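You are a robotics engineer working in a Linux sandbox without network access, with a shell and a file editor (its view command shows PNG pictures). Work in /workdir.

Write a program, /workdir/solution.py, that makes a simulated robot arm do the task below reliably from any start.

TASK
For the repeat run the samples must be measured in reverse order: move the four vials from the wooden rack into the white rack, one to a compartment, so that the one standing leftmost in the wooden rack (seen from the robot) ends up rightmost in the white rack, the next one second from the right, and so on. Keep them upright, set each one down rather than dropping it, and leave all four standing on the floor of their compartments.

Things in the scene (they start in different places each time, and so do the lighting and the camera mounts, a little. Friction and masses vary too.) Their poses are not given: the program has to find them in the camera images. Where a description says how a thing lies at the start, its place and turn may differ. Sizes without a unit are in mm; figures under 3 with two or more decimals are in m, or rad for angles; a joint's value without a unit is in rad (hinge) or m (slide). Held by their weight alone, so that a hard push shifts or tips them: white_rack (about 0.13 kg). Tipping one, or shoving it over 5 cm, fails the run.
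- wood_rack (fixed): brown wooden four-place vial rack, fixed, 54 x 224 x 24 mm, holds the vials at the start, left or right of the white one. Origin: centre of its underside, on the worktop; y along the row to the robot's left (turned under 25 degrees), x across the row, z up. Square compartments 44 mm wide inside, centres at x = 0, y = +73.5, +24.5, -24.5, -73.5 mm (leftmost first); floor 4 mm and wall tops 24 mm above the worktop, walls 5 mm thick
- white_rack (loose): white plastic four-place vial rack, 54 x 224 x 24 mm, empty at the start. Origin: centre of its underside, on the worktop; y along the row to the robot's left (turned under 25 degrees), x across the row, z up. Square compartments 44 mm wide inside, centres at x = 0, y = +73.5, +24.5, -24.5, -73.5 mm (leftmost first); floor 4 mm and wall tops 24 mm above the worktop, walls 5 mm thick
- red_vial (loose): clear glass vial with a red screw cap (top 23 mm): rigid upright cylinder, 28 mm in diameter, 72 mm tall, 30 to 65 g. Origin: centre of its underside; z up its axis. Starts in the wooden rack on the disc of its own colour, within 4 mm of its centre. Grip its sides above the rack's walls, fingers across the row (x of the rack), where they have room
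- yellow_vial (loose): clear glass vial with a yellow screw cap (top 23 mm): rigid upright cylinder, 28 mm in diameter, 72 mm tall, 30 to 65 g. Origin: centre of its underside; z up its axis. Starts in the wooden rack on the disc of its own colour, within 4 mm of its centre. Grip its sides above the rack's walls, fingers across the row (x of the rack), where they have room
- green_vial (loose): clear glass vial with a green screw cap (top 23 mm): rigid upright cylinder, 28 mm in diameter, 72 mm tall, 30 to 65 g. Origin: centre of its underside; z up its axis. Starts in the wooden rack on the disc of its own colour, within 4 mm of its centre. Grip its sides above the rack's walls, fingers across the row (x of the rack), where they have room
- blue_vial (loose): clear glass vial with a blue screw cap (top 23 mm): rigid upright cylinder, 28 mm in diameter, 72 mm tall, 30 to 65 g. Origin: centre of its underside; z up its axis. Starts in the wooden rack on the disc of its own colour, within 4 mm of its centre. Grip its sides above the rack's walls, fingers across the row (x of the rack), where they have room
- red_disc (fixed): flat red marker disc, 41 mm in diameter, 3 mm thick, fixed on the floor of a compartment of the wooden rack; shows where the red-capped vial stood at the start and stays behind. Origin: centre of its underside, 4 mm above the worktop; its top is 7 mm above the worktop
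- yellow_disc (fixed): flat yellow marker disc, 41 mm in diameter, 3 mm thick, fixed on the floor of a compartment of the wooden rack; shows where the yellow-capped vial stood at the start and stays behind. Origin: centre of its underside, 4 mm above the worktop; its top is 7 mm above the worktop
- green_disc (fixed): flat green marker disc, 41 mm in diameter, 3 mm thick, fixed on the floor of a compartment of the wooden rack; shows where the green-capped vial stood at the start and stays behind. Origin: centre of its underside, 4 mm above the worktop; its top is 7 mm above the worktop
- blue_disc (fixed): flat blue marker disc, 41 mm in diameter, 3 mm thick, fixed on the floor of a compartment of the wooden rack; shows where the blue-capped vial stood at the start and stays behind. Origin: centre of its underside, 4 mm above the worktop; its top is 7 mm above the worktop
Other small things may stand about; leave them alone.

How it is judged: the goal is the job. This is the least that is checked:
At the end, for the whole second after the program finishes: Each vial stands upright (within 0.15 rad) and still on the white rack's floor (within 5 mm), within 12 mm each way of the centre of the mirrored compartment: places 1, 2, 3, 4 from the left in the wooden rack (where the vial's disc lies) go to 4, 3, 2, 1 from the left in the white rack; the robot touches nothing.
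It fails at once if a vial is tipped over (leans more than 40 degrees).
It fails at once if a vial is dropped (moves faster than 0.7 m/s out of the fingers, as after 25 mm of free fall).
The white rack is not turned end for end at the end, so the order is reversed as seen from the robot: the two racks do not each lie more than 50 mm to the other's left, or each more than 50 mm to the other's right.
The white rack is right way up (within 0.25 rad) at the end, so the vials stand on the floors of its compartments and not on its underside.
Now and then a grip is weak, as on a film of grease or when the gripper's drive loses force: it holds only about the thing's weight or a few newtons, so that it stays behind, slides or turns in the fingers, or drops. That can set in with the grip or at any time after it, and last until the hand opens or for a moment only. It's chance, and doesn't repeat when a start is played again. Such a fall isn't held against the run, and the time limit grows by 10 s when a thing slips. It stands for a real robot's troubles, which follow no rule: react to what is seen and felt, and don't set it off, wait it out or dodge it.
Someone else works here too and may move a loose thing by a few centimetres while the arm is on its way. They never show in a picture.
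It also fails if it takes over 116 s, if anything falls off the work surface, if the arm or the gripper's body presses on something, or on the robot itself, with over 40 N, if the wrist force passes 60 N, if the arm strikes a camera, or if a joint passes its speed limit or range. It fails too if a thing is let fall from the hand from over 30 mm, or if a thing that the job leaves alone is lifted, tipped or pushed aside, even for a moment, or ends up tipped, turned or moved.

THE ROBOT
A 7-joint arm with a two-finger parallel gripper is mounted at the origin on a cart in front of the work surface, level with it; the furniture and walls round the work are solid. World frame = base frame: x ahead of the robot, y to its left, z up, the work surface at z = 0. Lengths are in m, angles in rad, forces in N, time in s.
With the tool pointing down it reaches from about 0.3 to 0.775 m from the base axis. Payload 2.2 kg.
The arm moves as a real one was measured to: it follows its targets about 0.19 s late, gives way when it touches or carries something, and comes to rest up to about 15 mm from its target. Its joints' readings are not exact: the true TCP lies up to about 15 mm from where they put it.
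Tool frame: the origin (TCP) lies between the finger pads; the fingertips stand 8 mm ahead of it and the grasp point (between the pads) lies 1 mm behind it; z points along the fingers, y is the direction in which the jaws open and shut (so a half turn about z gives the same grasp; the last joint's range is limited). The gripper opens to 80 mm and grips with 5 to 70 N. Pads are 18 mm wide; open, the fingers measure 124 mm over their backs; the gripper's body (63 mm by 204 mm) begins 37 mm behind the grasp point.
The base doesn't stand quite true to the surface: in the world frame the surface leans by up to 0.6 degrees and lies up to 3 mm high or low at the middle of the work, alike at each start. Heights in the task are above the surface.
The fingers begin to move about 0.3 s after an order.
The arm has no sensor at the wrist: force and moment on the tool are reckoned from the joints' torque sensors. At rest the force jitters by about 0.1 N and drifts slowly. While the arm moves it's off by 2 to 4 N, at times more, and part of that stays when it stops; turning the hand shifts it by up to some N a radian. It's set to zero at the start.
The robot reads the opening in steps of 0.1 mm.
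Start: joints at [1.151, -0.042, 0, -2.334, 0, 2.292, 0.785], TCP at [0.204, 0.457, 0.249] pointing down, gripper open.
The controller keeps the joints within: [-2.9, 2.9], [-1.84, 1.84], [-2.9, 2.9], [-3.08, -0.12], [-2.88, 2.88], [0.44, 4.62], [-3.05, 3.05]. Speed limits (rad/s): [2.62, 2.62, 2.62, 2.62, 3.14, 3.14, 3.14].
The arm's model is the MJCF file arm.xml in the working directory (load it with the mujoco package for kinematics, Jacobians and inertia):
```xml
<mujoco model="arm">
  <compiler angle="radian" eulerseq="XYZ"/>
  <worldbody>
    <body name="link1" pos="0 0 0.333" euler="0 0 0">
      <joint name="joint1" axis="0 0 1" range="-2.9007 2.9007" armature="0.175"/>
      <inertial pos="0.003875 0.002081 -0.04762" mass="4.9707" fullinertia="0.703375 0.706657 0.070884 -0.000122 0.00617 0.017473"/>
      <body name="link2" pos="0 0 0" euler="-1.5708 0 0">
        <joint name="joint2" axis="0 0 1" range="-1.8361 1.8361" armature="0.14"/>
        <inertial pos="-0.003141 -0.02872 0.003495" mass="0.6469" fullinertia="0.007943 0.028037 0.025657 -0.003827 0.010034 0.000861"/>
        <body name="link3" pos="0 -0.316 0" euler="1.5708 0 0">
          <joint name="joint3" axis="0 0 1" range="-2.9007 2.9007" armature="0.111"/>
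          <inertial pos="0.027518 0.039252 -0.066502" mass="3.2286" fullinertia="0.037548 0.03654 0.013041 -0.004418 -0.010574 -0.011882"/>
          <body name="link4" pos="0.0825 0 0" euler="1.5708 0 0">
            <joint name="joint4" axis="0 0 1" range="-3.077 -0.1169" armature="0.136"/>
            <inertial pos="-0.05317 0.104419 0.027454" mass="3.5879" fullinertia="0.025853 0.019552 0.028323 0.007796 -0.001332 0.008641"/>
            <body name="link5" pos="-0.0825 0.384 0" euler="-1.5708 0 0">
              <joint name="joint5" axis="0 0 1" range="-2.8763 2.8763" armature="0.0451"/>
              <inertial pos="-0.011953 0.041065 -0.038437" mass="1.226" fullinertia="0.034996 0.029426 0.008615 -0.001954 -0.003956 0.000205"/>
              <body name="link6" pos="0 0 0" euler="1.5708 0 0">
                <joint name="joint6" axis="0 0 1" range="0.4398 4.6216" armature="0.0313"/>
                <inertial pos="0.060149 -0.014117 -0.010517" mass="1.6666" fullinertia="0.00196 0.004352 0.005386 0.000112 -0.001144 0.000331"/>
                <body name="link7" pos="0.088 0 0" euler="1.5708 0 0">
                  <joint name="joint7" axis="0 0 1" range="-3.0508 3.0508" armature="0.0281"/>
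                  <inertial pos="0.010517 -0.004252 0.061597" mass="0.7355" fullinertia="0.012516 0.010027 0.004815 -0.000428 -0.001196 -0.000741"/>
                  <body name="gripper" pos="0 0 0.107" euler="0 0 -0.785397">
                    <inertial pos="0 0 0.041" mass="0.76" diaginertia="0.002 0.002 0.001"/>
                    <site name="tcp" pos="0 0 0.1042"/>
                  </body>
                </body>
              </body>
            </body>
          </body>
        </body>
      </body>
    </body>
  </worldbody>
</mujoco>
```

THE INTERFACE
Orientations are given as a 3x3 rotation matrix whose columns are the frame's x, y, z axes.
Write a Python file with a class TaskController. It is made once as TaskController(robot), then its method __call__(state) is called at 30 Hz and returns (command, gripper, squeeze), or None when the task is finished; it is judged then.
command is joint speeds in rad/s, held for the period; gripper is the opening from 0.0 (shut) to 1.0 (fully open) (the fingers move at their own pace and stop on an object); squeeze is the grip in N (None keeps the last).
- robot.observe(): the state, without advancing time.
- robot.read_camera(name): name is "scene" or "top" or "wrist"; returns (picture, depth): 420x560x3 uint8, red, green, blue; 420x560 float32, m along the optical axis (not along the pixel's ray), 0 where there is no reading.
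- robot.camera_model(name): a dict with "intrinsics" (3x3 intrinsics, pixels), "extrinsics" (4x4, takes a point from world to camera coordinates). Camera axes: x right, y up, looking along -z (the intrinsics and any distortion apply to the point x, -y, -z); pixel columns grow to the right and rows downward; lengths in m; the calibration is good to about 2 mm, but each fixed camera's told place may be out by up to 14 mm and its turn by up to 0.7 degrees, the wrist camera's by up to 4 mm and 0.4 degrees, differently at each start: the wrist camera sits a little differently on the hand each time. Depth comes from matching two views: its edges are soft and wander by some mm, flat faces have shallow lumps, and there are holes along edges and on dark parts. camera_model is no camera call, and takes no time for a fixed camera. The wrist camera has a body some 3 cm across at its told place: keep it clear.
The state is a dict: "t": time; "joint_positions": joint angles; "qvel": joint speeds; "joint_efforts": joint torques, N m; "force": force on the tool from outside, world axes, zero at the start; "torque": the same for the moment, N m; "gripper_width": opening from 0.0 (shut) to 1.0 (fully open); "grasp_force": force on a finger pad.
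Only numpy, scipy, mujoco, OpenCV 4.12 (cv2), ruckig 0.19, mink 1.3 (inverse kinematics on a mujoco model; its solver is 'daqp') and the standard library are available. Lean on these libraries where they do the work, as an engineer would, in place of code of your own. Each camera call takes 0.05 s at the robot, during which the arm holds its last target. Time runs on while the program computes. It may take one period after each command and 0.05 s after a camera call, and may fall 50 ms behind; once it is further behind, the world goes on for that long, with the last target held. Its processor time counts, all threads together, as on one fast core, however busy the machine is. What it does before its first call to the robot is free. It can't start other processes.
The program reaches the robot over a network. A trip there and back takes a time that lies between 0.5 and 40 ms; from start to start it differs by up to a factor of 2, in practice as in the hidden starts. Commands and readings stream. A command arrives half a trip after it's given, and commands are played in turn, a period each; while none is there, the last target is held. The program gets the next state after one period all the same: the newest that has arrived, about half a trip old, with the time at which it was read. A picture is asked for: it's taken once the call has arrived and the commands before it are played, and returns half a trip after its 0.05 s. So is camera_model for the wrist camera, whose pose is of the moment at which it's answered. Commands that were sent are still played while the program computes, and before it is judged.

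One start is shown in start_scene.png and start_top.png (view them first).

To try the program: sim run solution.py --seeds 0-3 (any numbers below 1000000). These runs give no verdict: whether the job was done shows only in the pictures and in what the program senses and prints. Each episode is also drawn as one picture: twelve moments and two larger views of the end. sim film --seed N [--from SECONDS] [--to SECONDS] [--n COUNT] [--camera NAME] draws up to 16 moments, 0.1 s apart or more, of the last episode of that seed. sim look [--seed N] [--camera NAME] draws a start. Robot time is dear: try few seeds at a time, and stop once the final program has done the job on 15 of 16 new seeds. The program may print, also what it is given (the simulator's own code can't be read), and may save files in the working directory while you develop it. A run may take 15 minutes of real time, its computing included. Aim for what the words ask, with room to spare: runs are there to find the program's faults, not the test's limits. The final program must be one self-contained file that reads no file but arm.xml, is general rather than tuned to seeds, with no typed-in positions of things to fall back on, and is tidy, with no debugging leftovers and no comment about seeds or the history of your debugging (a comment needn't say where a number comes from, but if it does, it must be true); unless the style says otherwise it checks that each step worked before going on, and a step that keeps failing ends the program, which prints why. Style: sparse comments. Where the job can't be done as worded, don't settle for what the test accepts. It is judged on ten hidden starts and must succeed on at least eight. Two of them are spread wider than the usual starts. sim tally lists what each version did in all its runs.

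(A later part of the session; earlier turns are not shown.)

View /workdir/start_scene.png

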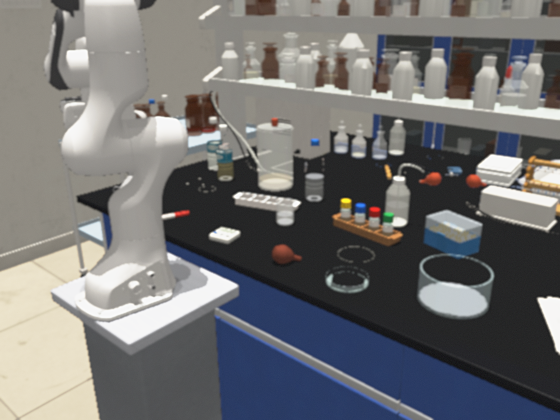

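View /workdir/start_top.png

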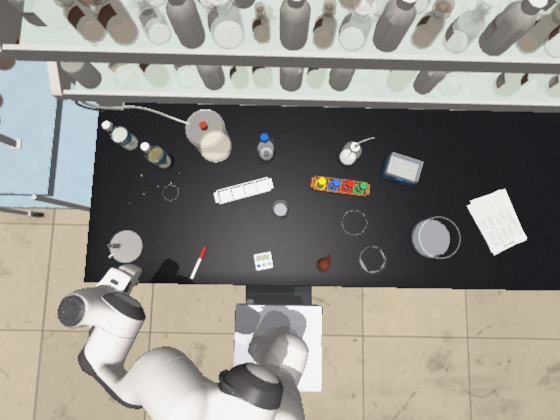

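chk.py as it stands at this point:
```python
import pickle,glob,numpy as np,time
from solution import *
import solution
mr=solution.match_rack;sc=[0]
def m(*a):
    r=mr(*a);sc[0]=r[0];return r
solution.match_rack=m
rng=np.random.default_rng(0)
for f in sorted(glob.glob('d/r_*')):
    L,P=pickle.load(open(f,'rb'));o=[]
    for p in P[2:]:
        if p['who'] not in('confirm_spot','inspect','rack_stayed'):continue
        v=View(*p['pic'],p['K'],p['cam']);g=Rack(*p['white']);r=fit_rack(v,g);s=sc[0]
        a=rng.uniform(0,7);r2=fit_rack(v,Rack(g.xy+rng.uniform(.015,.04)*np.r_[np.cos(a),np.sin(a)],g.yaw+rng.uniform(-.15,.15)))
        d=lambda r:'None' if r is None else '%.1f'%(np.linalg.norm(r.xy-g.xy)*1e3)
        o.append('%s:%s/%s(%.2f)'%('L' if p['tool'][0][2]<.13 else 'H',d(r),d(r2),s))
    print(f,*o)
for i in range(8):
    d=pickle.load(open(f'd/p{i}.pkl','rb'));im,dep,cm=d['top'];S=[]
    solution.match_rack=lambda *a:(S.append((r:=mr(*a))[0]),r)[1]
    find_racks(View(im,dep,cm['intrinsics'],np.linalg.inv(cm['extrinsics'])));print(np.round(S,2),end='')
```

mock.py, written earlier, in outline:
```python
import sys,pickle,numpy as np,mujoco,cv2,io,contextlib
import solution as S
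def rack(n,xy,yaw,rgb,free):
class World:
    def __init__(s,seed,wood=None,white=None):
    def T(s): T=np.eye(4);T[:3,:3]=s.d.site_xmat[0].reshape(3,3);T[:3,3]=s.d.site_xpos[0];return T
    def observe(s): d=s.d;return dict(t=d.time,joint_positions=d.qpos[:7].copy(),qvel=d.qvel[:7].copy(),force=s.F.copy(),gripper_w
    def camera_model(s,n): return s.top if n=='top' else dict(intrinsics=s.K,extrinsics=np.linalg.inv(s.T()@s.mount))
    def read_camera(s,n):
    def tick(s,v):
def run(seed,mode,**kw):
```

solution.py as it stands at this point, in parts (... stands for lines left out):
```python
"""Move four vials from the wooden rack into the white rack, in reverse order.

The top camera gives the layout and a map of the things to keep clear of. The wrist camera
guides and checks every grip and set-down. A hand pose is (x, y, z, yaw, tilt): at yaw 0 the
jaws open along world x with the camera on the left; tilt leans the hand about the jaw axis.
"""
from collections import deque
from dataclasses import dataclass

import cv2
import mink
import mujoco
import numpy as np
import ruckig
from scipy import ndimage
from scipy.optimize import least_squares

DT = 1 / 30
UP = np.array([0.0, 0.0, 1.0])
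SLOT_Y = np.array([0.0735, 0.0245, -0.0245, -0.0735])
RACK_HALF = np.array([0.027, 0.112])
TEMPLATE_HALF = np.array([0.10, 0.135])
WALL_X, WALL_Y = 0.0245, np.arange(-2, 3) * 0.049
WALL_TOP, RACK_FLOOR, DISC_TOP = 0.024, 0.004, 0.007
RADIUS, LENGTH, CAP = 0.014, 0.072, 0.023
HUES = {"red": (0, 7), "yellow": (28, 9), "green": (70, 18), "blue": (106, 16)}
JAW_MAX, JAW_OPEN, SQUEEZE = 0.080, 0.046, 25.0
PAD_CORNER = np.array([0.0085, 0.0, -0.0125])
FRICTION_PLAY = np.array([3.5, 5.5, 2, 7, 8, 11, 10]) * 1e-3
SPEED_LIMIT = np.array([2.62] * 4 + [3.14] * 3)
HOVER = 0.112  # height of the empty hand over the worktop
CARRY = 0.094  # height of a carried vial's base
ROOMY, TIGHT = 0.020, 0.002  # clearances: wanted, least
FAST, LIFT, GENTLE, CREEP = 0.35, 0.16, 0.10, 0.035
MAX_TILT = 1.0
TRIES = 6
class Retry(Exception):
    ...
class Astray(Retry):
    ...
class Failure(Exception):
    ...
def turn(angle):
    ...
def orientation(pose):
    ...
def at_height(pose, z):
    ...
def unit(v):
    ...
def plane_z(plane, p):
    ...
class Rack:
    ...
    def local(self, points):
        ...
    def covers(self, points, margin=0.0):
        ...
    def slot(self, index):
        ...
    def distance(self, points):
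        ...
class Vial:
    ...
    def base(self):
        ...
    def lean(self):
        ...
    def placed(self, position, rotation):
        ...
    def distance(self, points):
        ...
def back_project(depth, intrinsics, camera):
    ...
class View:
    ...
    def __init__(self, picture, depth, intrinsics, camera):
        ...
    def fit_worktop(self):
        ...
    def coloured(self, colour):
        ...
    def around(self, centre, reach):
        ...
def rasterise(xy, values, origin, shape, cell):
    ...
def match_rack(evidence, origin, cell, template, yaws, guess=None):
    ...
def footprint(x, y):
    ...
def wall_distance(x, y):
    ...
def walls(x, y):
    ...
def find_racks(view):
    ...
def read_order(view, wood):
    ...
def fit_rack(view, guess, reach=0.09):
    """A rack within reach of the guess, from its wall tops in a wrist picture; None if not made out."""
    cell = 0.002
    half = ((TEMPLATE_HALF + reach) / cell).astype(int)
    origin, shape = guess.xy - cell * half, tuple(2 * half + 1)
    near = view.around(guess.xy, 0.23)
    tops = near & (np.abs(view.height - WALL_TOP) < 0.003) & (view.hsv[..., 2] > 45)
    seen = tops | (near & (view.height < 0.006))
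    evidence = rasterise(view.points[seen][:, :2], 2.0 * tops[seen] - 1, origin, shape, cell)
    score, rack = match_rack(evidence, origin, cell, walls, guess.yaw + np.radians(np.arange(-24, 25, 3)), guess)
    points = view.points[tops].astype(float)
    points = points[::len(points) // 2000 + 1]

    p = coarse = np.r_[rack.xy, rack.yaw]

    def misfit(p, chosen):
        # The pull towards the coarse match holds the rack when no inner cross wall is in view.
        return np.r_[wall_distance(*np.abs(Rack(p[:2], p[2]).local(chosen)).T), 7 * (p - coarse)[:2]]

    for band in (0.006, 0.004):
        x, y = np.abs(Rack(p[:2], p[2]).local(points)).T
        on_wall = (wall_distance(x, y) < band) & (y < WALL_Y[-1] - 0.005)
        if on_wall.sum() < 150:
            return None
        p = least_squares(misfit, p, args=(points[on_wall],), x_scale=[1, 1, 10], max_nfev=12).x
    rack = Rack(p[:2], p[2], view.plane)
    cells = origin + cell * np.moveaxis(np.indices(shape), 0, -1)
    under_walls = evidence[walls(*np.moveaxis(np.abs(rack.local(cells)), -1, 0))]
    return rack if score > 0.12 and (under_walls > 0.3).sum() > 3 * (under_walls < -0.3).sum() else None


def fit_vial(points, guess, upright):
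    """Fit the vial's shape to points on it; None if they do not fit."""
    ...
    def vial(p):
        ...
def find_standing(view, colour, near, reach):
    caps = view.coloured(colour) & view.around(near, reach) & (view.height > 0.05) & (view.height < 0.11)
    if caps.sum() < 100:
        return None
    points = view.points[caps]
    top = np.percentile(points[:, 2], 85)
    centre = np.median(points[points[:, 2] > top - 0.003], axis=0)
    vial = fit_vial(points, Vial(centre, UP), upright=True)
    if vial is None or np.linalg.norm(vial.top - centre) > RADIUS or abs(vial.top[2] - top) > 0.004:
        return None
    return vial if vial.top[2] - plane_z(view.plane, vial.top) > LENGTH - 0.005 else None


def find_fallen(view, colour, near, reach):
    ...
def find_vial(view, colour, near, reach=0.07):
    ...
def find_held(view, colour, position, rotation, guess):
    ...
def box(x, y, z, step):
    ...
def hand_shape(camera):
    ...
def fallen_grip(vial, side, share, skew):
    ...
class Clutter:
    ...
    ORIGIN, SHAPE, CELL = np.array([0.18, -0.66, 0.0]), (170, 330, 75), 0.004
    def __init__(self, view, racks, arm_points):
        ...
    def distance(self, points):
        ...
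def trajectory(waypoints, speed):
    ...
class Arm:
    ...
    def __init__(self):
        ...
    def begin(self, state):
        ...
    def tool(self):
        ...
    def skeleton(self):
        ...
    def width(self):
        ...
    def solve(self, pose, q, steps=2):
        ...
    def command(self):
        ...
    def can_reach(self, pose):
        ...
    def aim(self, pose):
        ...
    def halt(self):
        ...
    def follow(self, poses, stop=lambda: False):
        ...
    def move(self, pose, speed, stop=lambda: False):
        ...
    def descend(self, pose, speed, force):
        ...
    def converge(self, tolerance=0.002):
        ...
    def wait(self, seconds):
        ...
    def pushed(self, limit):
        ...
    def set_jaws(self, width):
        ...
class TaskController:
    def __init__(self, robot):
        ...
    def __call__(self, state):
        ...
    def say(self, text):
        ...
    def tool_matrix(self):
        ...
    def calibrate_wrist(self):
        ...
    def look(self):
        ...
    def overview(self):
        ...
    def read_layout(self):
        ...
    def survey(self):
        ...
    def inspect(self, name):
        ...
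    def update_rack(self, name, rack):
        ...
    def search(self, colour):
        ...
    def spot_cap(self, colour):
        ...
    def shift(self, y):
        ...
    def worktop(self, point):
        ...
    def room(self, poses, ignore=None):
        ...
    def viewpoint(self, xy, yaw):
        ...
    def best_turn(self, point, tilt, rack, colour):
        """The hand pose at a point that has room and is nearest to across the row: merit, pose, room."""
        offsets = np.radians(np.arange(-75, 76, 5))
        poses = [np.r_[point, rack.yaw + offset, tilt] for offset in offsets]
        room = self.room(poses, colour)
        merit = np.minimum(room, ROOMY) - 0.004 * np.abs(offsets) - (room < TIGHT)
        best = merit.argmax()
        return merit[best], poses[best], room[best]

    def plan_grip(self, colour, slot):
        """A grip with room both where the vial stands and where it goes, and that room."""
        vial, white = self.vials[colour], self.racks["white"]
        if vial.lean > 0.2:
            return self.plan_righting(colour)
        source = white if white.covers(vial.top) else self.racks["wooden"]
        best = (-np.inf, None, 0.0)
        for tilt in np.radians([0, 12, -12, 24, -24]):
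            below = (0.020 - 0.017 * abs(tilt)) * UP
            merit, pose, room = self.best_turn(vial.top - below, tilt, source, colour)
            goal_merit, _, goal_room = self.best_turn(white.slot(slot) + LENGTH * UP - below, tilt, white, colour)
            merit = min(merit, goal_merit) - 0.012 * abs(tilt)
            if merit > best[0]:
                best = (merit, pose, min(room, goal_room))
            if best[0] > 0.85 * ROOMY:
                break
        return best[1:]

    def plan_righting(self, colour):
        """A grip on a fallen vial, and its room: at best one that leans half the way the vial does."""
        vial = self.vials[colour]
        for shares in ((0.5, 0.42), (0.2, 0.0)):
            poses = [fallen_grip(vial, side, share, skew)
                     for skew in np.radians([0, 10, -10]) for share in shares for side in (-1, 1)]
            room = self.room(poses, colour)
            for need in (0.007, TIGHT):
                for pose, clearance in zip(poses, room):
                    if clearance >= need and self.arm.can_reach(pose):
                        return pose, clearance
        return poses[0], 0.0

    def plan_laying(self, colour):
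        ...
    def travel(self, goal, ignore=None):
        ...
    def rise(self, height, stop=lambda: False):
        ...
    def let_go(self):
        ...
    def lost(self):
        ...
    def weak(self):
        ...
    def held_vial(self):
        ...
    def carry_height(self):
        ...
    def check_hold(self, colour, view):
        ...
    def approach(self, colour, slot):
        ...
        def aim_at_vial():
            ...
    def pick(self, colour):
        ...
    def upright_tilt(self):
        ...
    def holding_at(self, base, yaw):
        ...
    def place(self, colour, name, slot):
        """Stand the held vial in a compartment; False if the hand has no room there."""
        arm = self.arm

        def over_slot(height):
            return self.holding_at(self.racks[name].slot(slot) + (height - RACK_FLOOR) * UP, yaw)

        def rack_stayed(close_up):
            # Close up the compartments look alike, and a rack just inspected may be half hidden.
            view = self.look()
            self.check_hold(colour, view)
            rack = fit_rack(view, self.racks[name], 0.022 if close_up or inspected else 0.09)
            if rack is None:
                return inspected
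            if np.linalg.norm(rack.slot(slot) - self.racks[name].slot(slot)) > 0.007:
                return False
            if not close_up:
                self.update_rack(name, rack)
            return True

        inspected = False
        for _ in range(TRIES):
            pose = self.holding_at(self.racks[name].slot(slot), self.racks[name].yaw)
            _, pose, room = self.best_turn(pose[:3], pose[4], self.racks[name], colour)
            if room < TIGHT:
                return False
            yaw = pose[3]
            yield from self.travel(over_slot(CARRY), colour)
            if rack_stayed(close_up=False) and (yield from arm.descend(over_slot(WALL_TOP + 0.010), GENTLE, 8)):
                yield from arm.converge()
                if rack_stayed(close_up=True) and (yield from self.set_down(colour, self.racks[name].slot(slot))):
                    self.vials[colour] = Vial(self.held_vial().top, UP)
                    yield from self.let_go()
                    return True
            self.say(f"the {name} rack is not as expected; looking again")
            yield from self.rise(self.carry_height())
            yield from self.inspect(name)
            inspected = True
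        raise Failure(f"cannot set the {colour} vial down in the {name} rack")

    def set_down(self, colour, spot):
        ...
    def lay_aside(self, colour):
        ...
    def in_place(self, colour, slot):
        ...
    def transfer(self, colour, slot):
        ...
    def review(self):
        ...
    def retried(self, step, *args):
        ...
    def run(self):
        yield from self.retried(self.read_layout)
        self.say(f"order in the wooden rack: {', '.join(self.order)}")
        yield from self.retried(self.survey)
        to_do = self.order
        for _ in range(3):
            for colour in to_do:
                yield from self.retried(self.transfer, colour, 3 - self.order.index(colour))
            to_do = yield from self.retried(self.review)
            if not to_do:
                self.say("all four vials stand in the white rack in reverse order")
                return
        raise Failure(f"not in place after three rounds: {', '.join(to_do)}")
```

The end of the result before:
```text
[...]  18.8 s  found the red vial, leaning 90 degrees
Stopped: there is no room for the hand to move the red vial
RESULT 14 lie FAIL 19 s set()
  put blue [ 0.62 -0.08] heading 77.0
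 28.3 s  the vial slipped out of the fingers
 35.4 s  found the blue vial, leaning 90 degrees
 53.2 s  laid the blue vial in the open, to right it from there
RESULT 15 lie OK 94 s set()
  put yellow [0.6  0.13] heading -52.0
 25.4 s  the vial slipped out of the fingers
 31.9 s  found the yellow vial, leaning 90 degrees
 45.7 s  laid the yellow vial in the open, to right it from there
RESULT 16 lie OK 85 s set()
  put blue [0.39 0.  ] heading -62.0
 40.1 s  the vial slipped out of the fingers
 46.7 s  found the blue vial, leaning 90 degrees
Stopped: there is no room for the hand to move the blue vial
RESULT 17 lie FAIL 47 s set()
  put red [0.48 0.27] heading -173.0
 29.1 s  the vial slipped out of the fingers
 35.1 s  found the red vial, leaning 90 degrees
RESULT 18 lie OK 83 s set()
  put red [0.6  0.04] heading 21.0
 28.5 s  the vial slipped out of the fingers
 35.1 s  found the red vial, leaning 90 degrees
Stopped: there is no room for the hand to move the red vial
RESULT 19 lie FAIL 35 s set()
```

```bash
cd /workdir; python - <<'E'
s=open('solution.py').read()
def between(a,b,new):
    global s
    i=s.index(a);j=s.index(b,i) if b else len(s)
    s=s[:i]+new+s[j:]
between("    p = coarse =","        if on_wall.sum() < 150",'''    def misfit(p, chosen):
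        return wall_distance(*np.abs(Rack(p[:2], p[2]).local(chosen)).T)

    p = np.r_[rack.xy, rack.yaw]
    for band in (0.006, 0.004):
        x, y = Rack(p[:2], p[2]).local(points).T
        on_wall = (misfit(p, points) < band) & (np.abs(y) < WALL_Y[-1] - 0.008)
        for along in (y, -y):
            # An end wall merges with its handle, so it is told by its inner edge.
            end = (np.abs(np.abs(x) - 0.014) < 0.005) & (np.abs(along - WALL_Y[-1] - 0.002) < 0.012)
            if end.sum() > 20:
                on_wall |= end & (along < np.percentile(along[end], 2) + 0.005)
''')
s=s.replace("""    points = points[::len(points) // 2000 + 1]
    def""","""    points = points[::len(points) // 2000 + 1]

    def""").replace("1]\n\n\n    def misfit","1]\n\n    def misfit")
open('solution.py','w').write(s)
E
python chk.py | cut -c1-260;  OMP_NUM_THREADS=1 python mock.py lie:3,10,12,17; cat > m2.py <<'E'
import mock,numpy as np,solution as S,sys
np.set_printoptions(precision=3,suppress=True,linewidth=200)
o=S.TaskController.plan_righting
def f(s,c):
    v=s.vials[c];print(v)
    for sh in (.5,.42,.2,0):
        P=[S.fallen_grip(v,sd,sh,0) for sd in(-1,1)];print(sh,s.room(P,c),[s.arm.can_reach(p) for p in P])
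    return o(s,c)
S.TaskController.plan_righting=f
mock.run(17,'lie')
E
python m2.py | tail -8
```

```text
d/r_bgyr_18318.pkl H:1.4/1.4(0.50) L:1.9/1.9(0.44) H:1.3/1.3(0.74) L:1.2/1.2(0.55) H:0.4/0.4(0.75) H:0.6/0.6(0.61) H:1.7/1.7(0.76) H:0.4/0.4(0.59) H:1.9/1.9(0.75) H:0.3/0.3(0.61) H:2.1/2.1(0.74) H:0.1/0.1(0.58) H:1.8/1.8(0.75) H:0.4/0.4(0.59)
d/r_bgyr_18778.pkl H:1.4/1.4(0.50) L:1.7/1.7(0.42) H:1.1/1.1(0.73) L:1.3/1.3(0.54) H:0.8/0.8(0.74) L:1.6/1.5(0.69) H:2.7/2.7(0.34) L:0.9/0.9(0.33) H:3.5/3.5(0.77)
d/r_brgy_18861.pkl H:2.6/2.6(0.73) L:1.2/1.2(0.54) H:1.5/1.5(0.69) L:1.2/50.1(0.41) H:1.2/1.2(0.50) L:0.9/0.9(0.56) H:0.9/0.9(0.38) L:0.8/0.8(0.36) H:3.9/3.9(0.82)
d/r_byrg_18847.pkl H:1.7/1.7(0.54) L:1.6/1.6(0.43) H:1.0/1.0(0.69) L:1.7/50.2(0.40) H:0.4/0.4(0.49) L:1.5/1.5(0.53) H:0.6/0.6(0.38) L:1.2/1.2(0.37) H:2.7/2.6(0.78)
d/r_gbyr_18334.pkl H:1.5/1.5(0.49) L:0.2/0.2(0.43) H:0.4/0.4(0.57) L:0.5/48.5(0.38) H:0.9/0.9(0.49) L:0.4/0.4(0.48) H:0.7/0.9(0.37) L:0.9/0.6(0.30) H:0.8/0.8(0.39) L:0.8/0.9(0.32) H:0.1/0.1(0.38) L:1.2/0.8(0.32) H:0.3/0.1(0.38) L:1.2/0.7(0.31) H:0.2/0.2(0.36) 
d/r_gbyr_18770.pkl H:1.6/1.6(0.46) L:0.0/0.0(0.43) H:0.5/0.5(0.60) L:0.4/49.0(0.40) H:1.1/1.1(0.48) L:0.5/0.5(0.47) H:0.3/0.3(0.40) L:0.5/0.7(0.30) H:1.9/1.9(0.80)
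d/r_rbyg_18312.pkl H:1.2/1.2(0.57) L:0.5/0.5(0.42) H:0.1/0.1(0.62) L:0.6/49.6(0.38) H:0.7/0.7(0.62) L:0.6/49.3(0.42) H:0.9/0.9(0.51) L:0.3/0.3(0.53) H:0.2/0.2(0.37) L:1.1/1.1(0.35)
d/r_rgby_18785.pkl H:1.4/1.4(0.54) L:0.9/0.9(0.44) H:1.0/1.0(0.52) L:0.3/49.1(0.40) H:1.9/1.9(0.66) L:0.7/0.7(0.49) H:1.3/1.3(0.35) L:1.1/1.2(0.31) H:1.5/1.5(0.77) H:0.2/0.2(0.80)
d/r_rgyb_17869.pkl H:1.7/1.7(0.65) L:2.0/2.0(0.45) H:1.8/1.8(0.56) L:1.2/1.2(0.44) H:1.3/1.3(0.67) L:1.6/1.6(0.42) H:1.6/1.6(0.63) L:1.4/1.4(0.44) H:1.3/1.3(0.67) L:1.4/1.4(0.42)
d/r_rgyb_18215.pkl H:1.2/1.2(0.55) L:1.6/1.6(0.44) H:0.9/0.9(0.68) L:1.2/50.0(0.42) H:0.4/0.4(0.49) L:1.0/1.0(0.52) H:0.4/0.5(0.38) L:0.6/0.6(0.35)
d/r_rybg_18314.pkl H:2.0/1.9(0.78) L:1.1/1.1(0.78) H:1.6/1.6(0.64) L:0.9/49.8(0.41) H:0.7/0.7(0.50) L:0.6/0.6(0.53) H:0.5/0.4(0.41) L:0.4/0.4(0.33)
d/r_rygb_18763.pkl H:0.6/0.6(0.52) L:1.9/1.9(0.45) H:1.2/1.2(0.67) L:1.3/50.2(0.41) H:0.7/0.7(0.49) L:1.1/1.1(0.54) H:0.7/0.7(0.37) L:1.0/0.9(0.38) H:2.6/2.6(0.77)
[0.38 0.64][0.36 0.55][0.4  0.61][0.35 0.62][0.41 0.61][0.37 0.59][0.35 0.49][0.37 0.6 ]
  put blue [0.49 0.1 ] heading -37.0
 53.1 s  the vial slipped out of the fingers
 59.3 s  found the blue vial, leaning 90 degrees
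 72.2 s  laid the blue vial in the open, to right it from there
 83.1 s  the white rack is not as expected; looking again
 90.4 s  the white rack is not as expected; looking again
 97.7 s  the white rack is not as expected; looking again
105.0 s  the white rack is not as expected; looking again
RESULT 3 lie OK 117 s set()
  put yellow [0.41 0.09] heading 86.0
 52.5 s  the vial slipped out of the fingers
 58.5 s  found the yellow vial, leaning 90 degrees
 76.6 s  the white rack is not as expected; looking again
 82.6 s  the white rack is not as expected; looking again
 88.3 s  the white rack is not as expected; looking again
 94.3 s  the white rack is not as expected; looking again
100.1 s  the white rack is not as expected; looking again
105.8 s  the white rack is not as expected; looking again
Stopped: cannot set the yellow vial down in the white rack
RESULT 10 lie FAIL 109 s set()
  put red [0.47 0.13] heading 102.0
 53.4 s  the vial slipped out of the fingers
 59.7 s  found the red vial, leaning 90 degrees
 74.9 s  the white rack is not as expected; looking again
 82.2 s  the white rack is not as expected; looking again
 89.4 s  the white rack is not as expected; looking again
 96.6 s  the white rack is not as expected; looking again
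103.9 s  the white rack is not as expected; looking again
111.1 s  the white rack is not as expected; looking again
Stopped: cannot set the red vial down in the white rack
RESULT 12 lie FAIL 115 s set()
  put blue [0.39 0.  ] heading -62.0
 39.8 s  the vial slipped out of the fingers
 46.5 s  found the blue vial, leaning 90 degrees
Stopped: there is no room for the hand to move the blue vial
RESULT 17 lie FAIL 46 s set()
 46.5 s  found the blue vial, leaning 90 degrees
Vial(top=array([ 0.404, -0.032,  0.014]), axis=array([ 0.478, -0.878,  0.004]))
0.5 [ 0.    -0.006] [np.True_, np.True_]
0.42 [0. 0.] [np.True_, np.True_]
0.2 [0. 0.] [np.True_, np.True_]
0 [0. 0.] [np.True_, np.True_]
Stopped: there is no room for the hand to move the blue vial
RESULT 17 lie FAIL 46 s set()
```

```bash
cd /workdir; python - <<'E'
s=open('solution.py').read()
def between(a,b,new):
    global s
    i=s.index(a);j=s.index(b,i) if b else len(s)
    s=s[:i]+new+s[j:]
between("        def rack_stayed(","        inspected = False",'''        def rack_stayed(close_up):
            # Close up the compartments look alike, and a fresh inspection outweighs a half-hidden view.
            view = self.look()
            self.check_hold(colour, view)
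            rack = fit_rack(view, self.racks[name], 0.022 if close_up else 0.09)
            agrees = rack is not None and np.linalg.norm(rack.slot(slot) - self.racks[name].slot(slot)) < 0.007
            if agrees and not close_up:
                self.update_rack(name, rack)
            return agrees or inspected

''')
open('solution.py','w').write(s)
E
OMP_NUM_THREADS=1 python mock.py lie:3,10,12,20 | grep RESULT; cat solution.py tail.py > dev.py; sim run dev.py --seeds 12-19 2>&1 | grep -v "stands in place\|order in\|drawn\|printed"
```

```text
RESULT 3 lie OK 96 s set()
RESULT 10 lie OK 87 s set()
RESULT 12 lie OK 88 s set()
RESULT 20 lie OK 90 s set()
seed 12: ran (63.95 s, 2.79 s of it while the program computed)
  peaks (forces smoothed over 0.04 s; joint_speed as a share of its limit): {'wrist_N': 4.17, 'joint_speed': 0.3}
     62.2 s  all four vials stand in the white rack in reverse order
    d/r_rygb_19812.pkl [[-203.7, 3.2, -12.7, 10.6], [160.6, 1.1, -14.4, 7.1]] [[1.7, 0.0, -0.8], [2.0, -0.3, -0.6], [1.4, 0.5, -0.4], [1.3, 0.1, -0.6]] [[2.0, -1.0], [1.0, -1.0], [0.0, 1.0], [0.0, 2.0]]
seed 13: ran (67.07 s, 2.66 s of it while the program computed)
  peaks (forces smoothed over 0.04 s; joint_speed as a share of its limit): {'wrist_N': 4.15, 'joint_speed': 0.4}; upsets: ['white_rack was moved 32 mm at 2.4 s']
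     34.5 s    plan green yaw -10 tilt 0 room 20
     65.5 s  all four vials stand in the white rack in reverse order
    d/r_rygb_19818.pkl [[-197.8, -7.3, -9.8, 10.2], [232.0, -7.3, -9.8, 7.2]] [[1.0, 0.3, 0.4], [0.9, 0.7, -0.1], [0.1, -0.0, 0.4], [0.1, -0.3, 0.4]] [[2.0, 0.0], [0.0, 1.0], [-1.0, -0.0], [-0.0, 1.0]]
seed 14: ran (69.16 s, 2.7 s of it while the program computed)
  peaks (forces smoothed over 0.04 s; joint_speed as a share of its limit): {'wrist_N': 4.5, 'joint_speed': 0.43}
     67.6 s  all four vials stand in the white rack in reverse order
    d/r_rgyb_19816.pkl [[-304.9, 3.3, -17.9, 11.4], [255.9, 8.9, -15.1, 6.3]] [[1.6, -0.0, -0.2], [1.3, 0.3, -0.0], [0.9, 0.1, 0.0], [0.8, 0.4, -0.1]] [[1.0, -2.0], [1.0, -1.0], [-0.0, -0.0], [0.0, 2.0]]
seed 15: ran (69.27 s, 3.01 s of it while the program computed)
  peaks (forces smoothed over 0.04 s; joint_speed as a share of its limit): {'wrist_N': 2.6, 'joint_speed': 0.37}
      7.4 s    plan green yaw -20 tilt -12 room 23
     21.5 s    plan red yaw -20 tilt 12 room 22
     67.6 s  all four vials stand in the white rack in reverse order
    d/r_grby_19836.pkl [[-208.7, 2.1, -11.7, 11.7], [333.4, 3.5, -6.6, 7.6]] [[0.5, 1.0, -0.1], [0.3, 0.6, -0.6], [0.4, 0.2, -0.2], [0.1, 0.7, -0.4]] [[0.0, -1.0], [0.0, -0.0], [1.0, -1.0], [-0.0, 2.0]]
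seed 16: ran (68.78 s, 2.48 s of it while the program computed)
  peaks (forces smoothed over 0.04 s; joint_speed as a share of its limit): {'wrist_N': 2.98, 'joint_speed': 0.39}; upsets: ['white_rack was moved 20 mm at 2.5 s']
     67.3 s  all four vials stand in the white rack in reverse order
    d/r_gbyr_19904.pkl [[-168.8, 12.7, 7.2, 9.9], [150.4, 12.7, 7.2, 8.0]] [[-0.2, 0.0, -0.2], [-0.4, 0.2, -0.0], [0.4, 0.6, -0.2], [0.2, 0.4, -0.2]] [[0.0, -1.0], [-0.0, -0.0], [0.0, 0.0], [1.0, 3.0]]
seed 17: ran (68.83 s, 2.71 s of it while the program computed)
  peaks (forces smoothed over 0.04 s; joint_speed as a share of its limit): {'wrist_N': 3.26, 'joint_speed': 0.38}
      6.7 s    plan red yaw 39 tilt 12 room 20
     22.6 s    plan yellow yaw -26 tilt -12 room 26
     67.1 s  all four vials stand in the white rack in reverse order
    d/r_rygb_19896.pkl [[-205.9, 19.2, -11.9, 10.3], [184.7, 18.8, -8.3, 8.2]] [[1.0, 1.0, -0.2], [0.7, -0.0, 0.1], [0.9, 0.4, -0.6], [1.1, 0.4, -0.5]] [[1.0, -0.0], [-0.0, -1.0], [-0.0, 0.0], [-0.0, 1.0]]
seed 18: ran (66.58 s, 2.39 s of it while the program computed)
  peaks (forces smoothed over 0.04 s; joint_speed as a share of its limit): {'wrist_N': 2.63, 'joint_speed': 0.37}; upsets: ['white_rack was moved 35 mm at 2.5 s']
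     65.1 s  all four vials stand in the white rack in reverse order
    d/r_yrbg_19899.pkl [[-194.1, 0.4, -12.1, 10.7], [228.3, 0.4, -12.1, 7.3]] [[1.0, 0.6, -0.6], [1.2, 0.5, -0.2], [0.6, 0.6, -0.2], [0.8, 0.0, -0.3]] [[1.0, -1.0], [2.0, 0.0], [1.0, 1.0], [1.0, 3.0]]
seed 19: ran (64.96 s, 2.59 s of it while the program computed)
  peaks (forces smoothed over 0.04 s; joint_speed as a share of its limit): {'wrist_N': 2.87, 'joint_speed': 0.36}
     63.5 s  all four vials stand in the white rack in reverse order
    d/r_byrg_19922.pkl [[-182.5, -5.9, -15.5, 10.6], [226.4, -5.3, -17.6, 7.7]] [[1.2, 0.4, -0.3], [0.7, 0.7, -0.7], [0.8, 0.3, -0.6], [0.6, 0.9, -0.4]] [[1.0, -0.0], [0.0, 0.0], [1.0, 1.0], [-0.0, 3.0]]
8 run
```

```bash
cd /workdir; cat > feas.py <<'E'
import pickle,numpy as np,glob,sys
from solution import *
from multiprocessing import Pool
d=pickle.load(open('d/p1.pkl','rb'));im,dep,cm=d['top'];arm=Arm();arm.begin(d['state'])
v=View(im,dep,cm['intrinsics'],np.linalg.inv(cm['extrinsics']));r=find_racks(v);c=Clutter(v,r,arm.skeleton())
s=TaskController.__new__(TaskController);s.clutter=c;s.anchors=np.zeros((1,4));s.hand=hand_shape(np.array([.081,.024,-.086]));s.arm=arm
def job(k):
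    g=np.random.default_rng(k);side=g.choice([-1,1]);R=[]
    for sd in(side,-side):
        while 1:
            a=Rack(np.r_[g.uniform(.40,.66),sd*g.uniform(.11,.38)],g.uniform(-.43,.43))
            P=np.array([np.r_[a.xy+turn(a.yaw)@[x,y],.01] for x in(-.027,0,.027) for y in np.linspace(-.112,.112,12)])
            if c.distance(P).min()>.015:break
        R.append(a)
    s.racks=dict(wooden=R[0],white=R[1]);s.vials={j:Vial(R[0].slot(j)+UP*.075,UP) for j in range(4)};o=[]
    for j in range(4):
        o.append(s.plan_grip(j,3-j)[1]);s.vials[j]=Vial(R[1].slot(3-j)+UP*.072,UP)
    return max(R[0].xy[0],R[1].xy[0]),min(o),*R[0].xy,*R[1].xy,np.argmin(o)
with Pool(4) as p:A=np.array(p.map(job,range(600)))
for a,b in((.4,.56),(.56,.59),(.59,.62),(.62,.64),(.64,.66)):
    k=(A[:,0]>a)&(A[:,0]<=b);print(a,b,k.sum(),[(t,round((A[k,1]<t).mean(),2)) for t in(.002,.006,.012)])
print(A[A[:,1]<.004][:25].round(3))
X=[]
for f in glob.glob('d/r_*'):
    p=pickle.load(open(f,'rb'))[1][0];X+=[p['white'][0],p['wood'][0]]
X=np.abs(X);print(np.sort(X[:,0]).round(2),np.sort(X[:,1]).round(2))
E
OMP_NUM_THREADS=1 python feas.py
```

```text
0.4 0.56 302 [(0.002, np.float64(0.0)), (0.006, np.float64(0.0)), (0.012, np.float64(0.0))]
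0.56 0.59 103 [(0.002, np.float64(0.0)), (0.006, np.float64(0.0)), (0.012, np.float64(0.02))]
0.59 0.62 122 [(0.002, np.float64(0.05)), (0.006, np.float64(0.09)), (0.012, np.float64(0.19))]
0.62 0.64 55 [(0.002, np.float64(0.15)), (0.006, np.float64(0.29)), (0.012, np.float64(0.4))]
0.64 0.66 18 [(0.002, np.float64(0.06)), (0.006, np.float64(0.11)), (0.012, np.float64(0.11))]
[[ 0.612  0.     0.612  0.203  0.49  -0.233  1.   ]
 [ 0.62   0.     0.62   0.148  0.436 -0.252  0.   ]
 [ 0.615  0.     0.615  0.142  0.448 -0.153  0.   ]
 [ 0.632  0.     0.632  0.218  0.45  -0.336  2.   ]
 [ 0.603  0.     0.432 -0.138  0.603  0.138  3.   ]
 [ 0.636  0.     0.571 -0.165  0.636  0.131  3.   ]
 [ 0.625  0.004  0.625  0.181  0.521 -0.368  1.   ]
 [ 0.627  0.     0.627  0.223  0.583 -0.195  1.   ]
 [ 0.636  0.     0.636  0.172  0.493 -0.295  1.   ]
 [ 0.634  0.     0.634  0.213  0.455 -0.324  2.   ]
 [ 0.625  0.     0.625  0.188  0.494 -0.205  1.   ]
 [ 0.643  0.     0.548 -0.32   0.643  0.212  1.   ]
 [ 0.626  0.     0.626  0.175  0.625 -0.118  1.   ]
 [ 0.606  0.003  0.606  0.137  0.582 -0.21   0.   ]
 [ 0.629  0.003  0.517 -0.166  0.629  0.217  1.   ]
 [ 0.611  0.     0.579 -0.165  0.611  0.139  3.   ]
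 [ 0.612  0.     0.612  0.158  0.536 -0.263  0.   ]
 [ 0.632  0.     0.426 -0.126  0.632  0.123  3.   ]]
[0.42 0.44 0.45 0.45 0.45 0.45 0.48 0.49 0.51 0.51 0.51 0.51 0.52 0.52
 0.52 0.53 0.53 0.53 0.53 0.54 0.54 0.54 0.55 0.55 0.56 0.56 0.56 0.56
 0.56 0.57 0.57 0.57 0.58 0.58 0.59 0.59 0.6  0.61 0.62 0.63] [0.12 0.15 0.17 0.17 0.17 0.17 0.17 0.18 0.18 0.18 0.18 0.18 0.19 0.19
 0.19 0.19 0.19 0.2  0.2  0.22 0.22 0.22 0.23 0.24 0.24 0.24 0.24 0.25
 0.25 0.27 0.27 0.27 0.27 0.29 0.29 0.3  0.3  0.32 0.32 0.34]
```

```bash
cd /workdir; python - <<'E'
s=open('solution.py').read()
def rep(a,b):
    global s
    assert s.count(a)==1,a
    s=s.replace(a,b)
rep("from dataclasses import dataclass\n","from dataclasses import dataclass\nfrom functools import cache\nfrom itertools import permutations\n")
rep("[0, 12, -12, 24, -24]","[0, 12, -12, 24, -24, 35, -35]")
rep("np.arange(-75, 76, 5)","np.arange(-90, 91, 5)")
rep('''    def plan_righting(''','''    def plan_sequence(self):
        """Colours in the order of moving: from the left, unless another order leaves the hand more room."""
        start = self.vials

        @cache
        def room(i, moved):
            self.vials = dict(start)
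            for j in moved:
                self.vials[self.order[j]] = Vial(self.racks["white"].slot(3 - j) + LENGTH * UP, UP)
            return self.plan_grip(self.order[i], 3 - i)[1]

        best = (-np.inf, None)
        for sequence in permutations(range(4)):
            least = min(room(i, frozenset(sequence[:k])) for k, i in enumerate(sequence))
            if least > best[0] + 0.001:
                best = (least, sequence)
            if least > 0.6 * ROOMY:
                break
        self.vials = start
        return [self.order[i] for i in best[1]]

    def plan_righting(''')
rep("to_do = self.order\n","to_do = self.plan_sequence()\n")
open('solution.py','w').write(s)
f=open('feas.py').read()
f=f.replace("    for j in range(4):\n        o.append","    s.order=[0,1,2,3]\n    for j in (s.plan_sequence() if len(sys.argv)>1 else range(4)):\n        o.append").split("X=[]")[0]
open('feas.py','w').write(f)
E
OMP_NUM_THREADS=1 python feas.py | head -5; OMP_NUM_THREADS=1 python feas.py 1
```

```text
0.4 0.56 302 [(0.002, np.float64(0.0)), (0.006, np.float64(0.0)), (0.012, np.float64(0.0))]
0.56 0.59 103 [(0.002, np.float64(0.0)), (0.006, np.float64(0.0)), (0.012, np.float64(0.02))]
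0.59 0.62 122 [(0.002, np.float64(0.0)), (0.006, np.float64(0.03)), (0.012, np.float64(0.17))]
0.62 0.64 55 [(0.002, np.float64(0.02)), (0.006, np.float64(0.13)), (0.012, np.float64(0.4))]
0.64 0.66 18 [(0.002, np.float64(0.0)), (0.006, np.float64(0.06)), (0.012, np.float64(0.11))]
0.4 0.56 302 [(0.002, np.float64(0.0)), (0.006, np.float64(0.0)), (0.012, np.float64(0.0))]
0.56 0.59 103 [(0.002, np.float64(0.0)), (0.006, np.float64(0.0)), (0.012, np.float64(0.0))]
0.59 0.62 122 [(0.002, np.float64(0.0)), (0.006, np.float64(0.0)), (0.012, np.float64(0.0))]
0.62 0.64 55 [(0.002, np.float64(0.0)), (0.006, np.float64(0.0)), (0.012, np.float64(0.05))]
0.64 0.66 18 [(0.002, np.float64(0.0)), (0.006, np.float64(0.06)), (0.012, np.float64(0.11))]
[]
```

```bash
cd /workdir; sed -i 's/top = np.percentile(points\[:, 2\], 85)/top = np.percentile(points[:, 2], 92)/' solution.py; cat > m3.py <<'E'
import mock,numpy as np,solution as S,io,contextlib
from multiprocessing import Pool
o=S.TaskController.approach
def ap(s,c,k):
    p,r=s.plan_grip(c,k);print('  [%d yaw %.0f tilt %.0f room %.0f]'%(k,*np.degrees(p[3:]),r*1e3),end='');yield from o(s,c,k)
S.TaskController.approach=ap
def job(k):
    g=np.random.default_rng(k)
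    while 1:
        R=[(g.uniform(.605,.65),sd*g.uniform(.13,.3),g.uniform(-.4,.4)) for sd in(1,-1)]
        if all(S.Rack(np.array(r[:2]),r[2]).distance(np.array([x,y,0]))>rr+.015 for r in R for x,y,rr in[(.74,.26,.065),(.715,.06,.03),(.705,-.245,.033),(.66,-.44,.06)]):break
    R=R[::1 if k%2 else -1];o=io.StringIO()
    with contextlib.redirect_stdout(o): print(np.round(R,2).tolist());mock.run(k,'none',wood=R[0],white=R[1])
    import re;return re.sub(r' *[\d.]+ s  (the \w+ vial stands in place|order|all four).*\n','',o.getvalue())
with Pool(4) as p:
    for t in p.imap(job,range(16)):print(t,end='')
E
OMP_NUM_THREADS=1 python m3.py
```

```text
[[0.64, -0.17, -0.36], [0.62, 0.16, -0.04]]
  [3 yaw -20 tilt 0 room 22]  [2 yaw -10 tilt 0 room 20]  [0 yaw -40 tilt -35 room 20]  [1 yaw -110 tilt -24 room 11]RESULT 0 none OK 65 s set()
[[0.62, 0.26, -0.16], [0.63, -0.15, -0.08]]
  [3 yaw 31 tilt 0 room 14]  [2 yaw 41 tilt 12 room 14]  [0 yaw -29 tilt -35 room 24]  [1 yaw 71 tilt 12 room 21]RESULT 1 none OK 67 s set()
[[0.61, -0.23, 0.18], [0.62, 0.18, 0.25]]
  [2 yaw 40 tilt 0 room 20]  [3 yaw 10 tilt 0 room 15]  [1 yaw 55 tilt 24 room 13]  [0 yaw 80 tilt 24 room 22]RESULT 2 none OK 65 s set()
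[[0.61, 0.17, 0.24], [0.63, -0.15, -0.05]]
  [3 yaw 54 tilt 12 room 21]  [2 yaw 59 tilt 35 room 18]  [1 yaw -1 tilt 0 room 19]  [0 yaw 54 tilt 0 room 20]RESULT 3 none OK 64 s set()
[[0.61, -0.25, 0.22], [0.63, 0.24, -0.02]]
  [2 yaw 42 tilt 12 room 23]  [3 yaw -68 tilt -24 room 9]  [1 yaw 62 tilt 24 room 12]  [0 yaw 87 tilt 12 room 14]RESULT 4 none OK 69 s set()
[[0.62, 0.18, 0.24], [0.63, -0.22, -0.21]]
  [3 yaw 49 tilt 12 room 21]  [2 yaw 59 tilt 35 room 11]  [0 yaw 24 tilt 0 room 12]  [1 yaw 84 tilt 12 room 18]RESULT 5 none OK 67 s set()
[[0.64, -0.14, -0.23], [0.61, 0.3, 0.26]]
  [3 yaw 17 tilt 12 room 20]  [2 yaw -13 tilt 12 room 20]  [0 yaw 22 tilt 24 room 15]  [1 yaw 7 tilt 0 room 23]RESULT 6 none OK 66 s set()
[[0.61, 0.27, 0.24], [0.63, -0.18, -0.18]]
  [3 yaw 13 tilt 0 room 20]  [2 yaw 33 tilt 12 room 19]  [1 yaw 53 tilt 24 room 19]  [0 yaw 83 tilt 12 room 22]RESULT 7 none OK 68 s set()
[[0.62, -0.17, 0.07], [0.61, 0.16, 0.25]]
  [3 yaw 4 tilt 12 room 22]  [2 yaw 4 tilt 0 room 17]  [1 yaw 19 tilt 24 room 11]  [0 yaw 89 tilt 12 room 20]RESULT 8 none OK 63 s set()
[[0.62, 0.23, -0.02], [0.64, -0.16, -0.35]]
  [3 yaw 29 tilt 12 room 17]  [2 yaw 44 tilt 35 room 17]  [0 yaw -1 tilt -12 room 14]  [1 yaw 84 tilt 12 room 23]RESULT 9 none OK 68 s set()
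[[0.63, -0.17, -0.28], [0.61, 0.17, 0.3]]
  [3 yaw -16 tilt 12 room 20]  [2 yaw -6 tilt 0 room 13]  [1 yaw 14 tilt 35 room 17]  [0 yaw 69 tilt 0 room 17]RESULT 10 none OK 64 s set()
[[0.62, 0.21, 0.32], [0.64, -0.19, -0.39]]
  [3 yaw 39 tilt 12 room 22]  [2 yaw 59 tilt 35 room 18]  [1 yaw 69 tilt 35 room 9]  [0 yaw 94 tilt 24 room 22]RESULT 11 none OK 67 s set()
[[0.61, -0.19, -0.22], [0.62, 0.29, -0.25]]
  [0 yaw -22 tilt -35 room 16]  [2 yaw 3 tilt 12 room 23]  [3 yaw -2 tilt -24 room 15]  [1 yaw 33 tilt 12 room 18]RESULT 12 none OK 68 s set()
[[0.61, 0.2, 0.25], [0.62, -0.22, -0.31]]
  [3 yaw 45 tilt 0 room 20]  [1 yaw -5 tilt -24 room 14]  [2 yaw -70 tilt -24 room 11]  [0 yaw 5 tilt 0 room 17]RESULT 13 none OK 67 s set()
[[0.62, -0.24, 0.15], [0.61, 0.27, 0.13]]
  [3 yaw 9 tilt 12 room 20]  [2 yaw 24 tilt 35 room 18]  [0 yaw 4 tilt -24 room 20]  [1 yaw 79 tilt 12 room 21]RESULT 14 none OK 69 s set()
[[0.62, 0.24, -0.34], [0.62, -0.19, -0.26]]
  [3 yaw 31 tilt 12 room 14]  [1 yaw -19 tilt -35 room 7]  [2 yaw 56 tilt 24 room 14]  [0 yaw -14 tilt 0 room 19]RESULT 15 none OK 69 s set()
```

```bash
cd /workdir; time sim look --seed 100 --camera top; for s in $(seq 101 147); do sim look --seed $s --camera top; done > d/looks.txt; head -2 d/looks.txt; python - <<'E'
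import re,cv2,numpy as np
o=[]
for k,l in enumerate(re.findall(r'/workdir\S+png',open('/workdir/d/looks.txt').read())):
    im=cv2.imread(l);im=cv2.resize(im,(560,420))[110:250,150:430].copy();cv2.putText(im,str(101+k),(2,132),0,.55,(0,255,255),2);o.append(im)
o+= [o[0]*0]*(-len(o)%6)
cv2.imwrite('/workdir/a.png',np.vstack([np.hstack(o[i:i+6]) for i in range(0,len(o),6)]))
E
```

View /workdir/a.png

```text
picture: /workdir/pics/look_1.png
picture: /workdir/pics/look_2.png
picture: /workdir/pics/look_3.png

real	0m3.357s
user	0m0.027s
sys	0m0.012s
```

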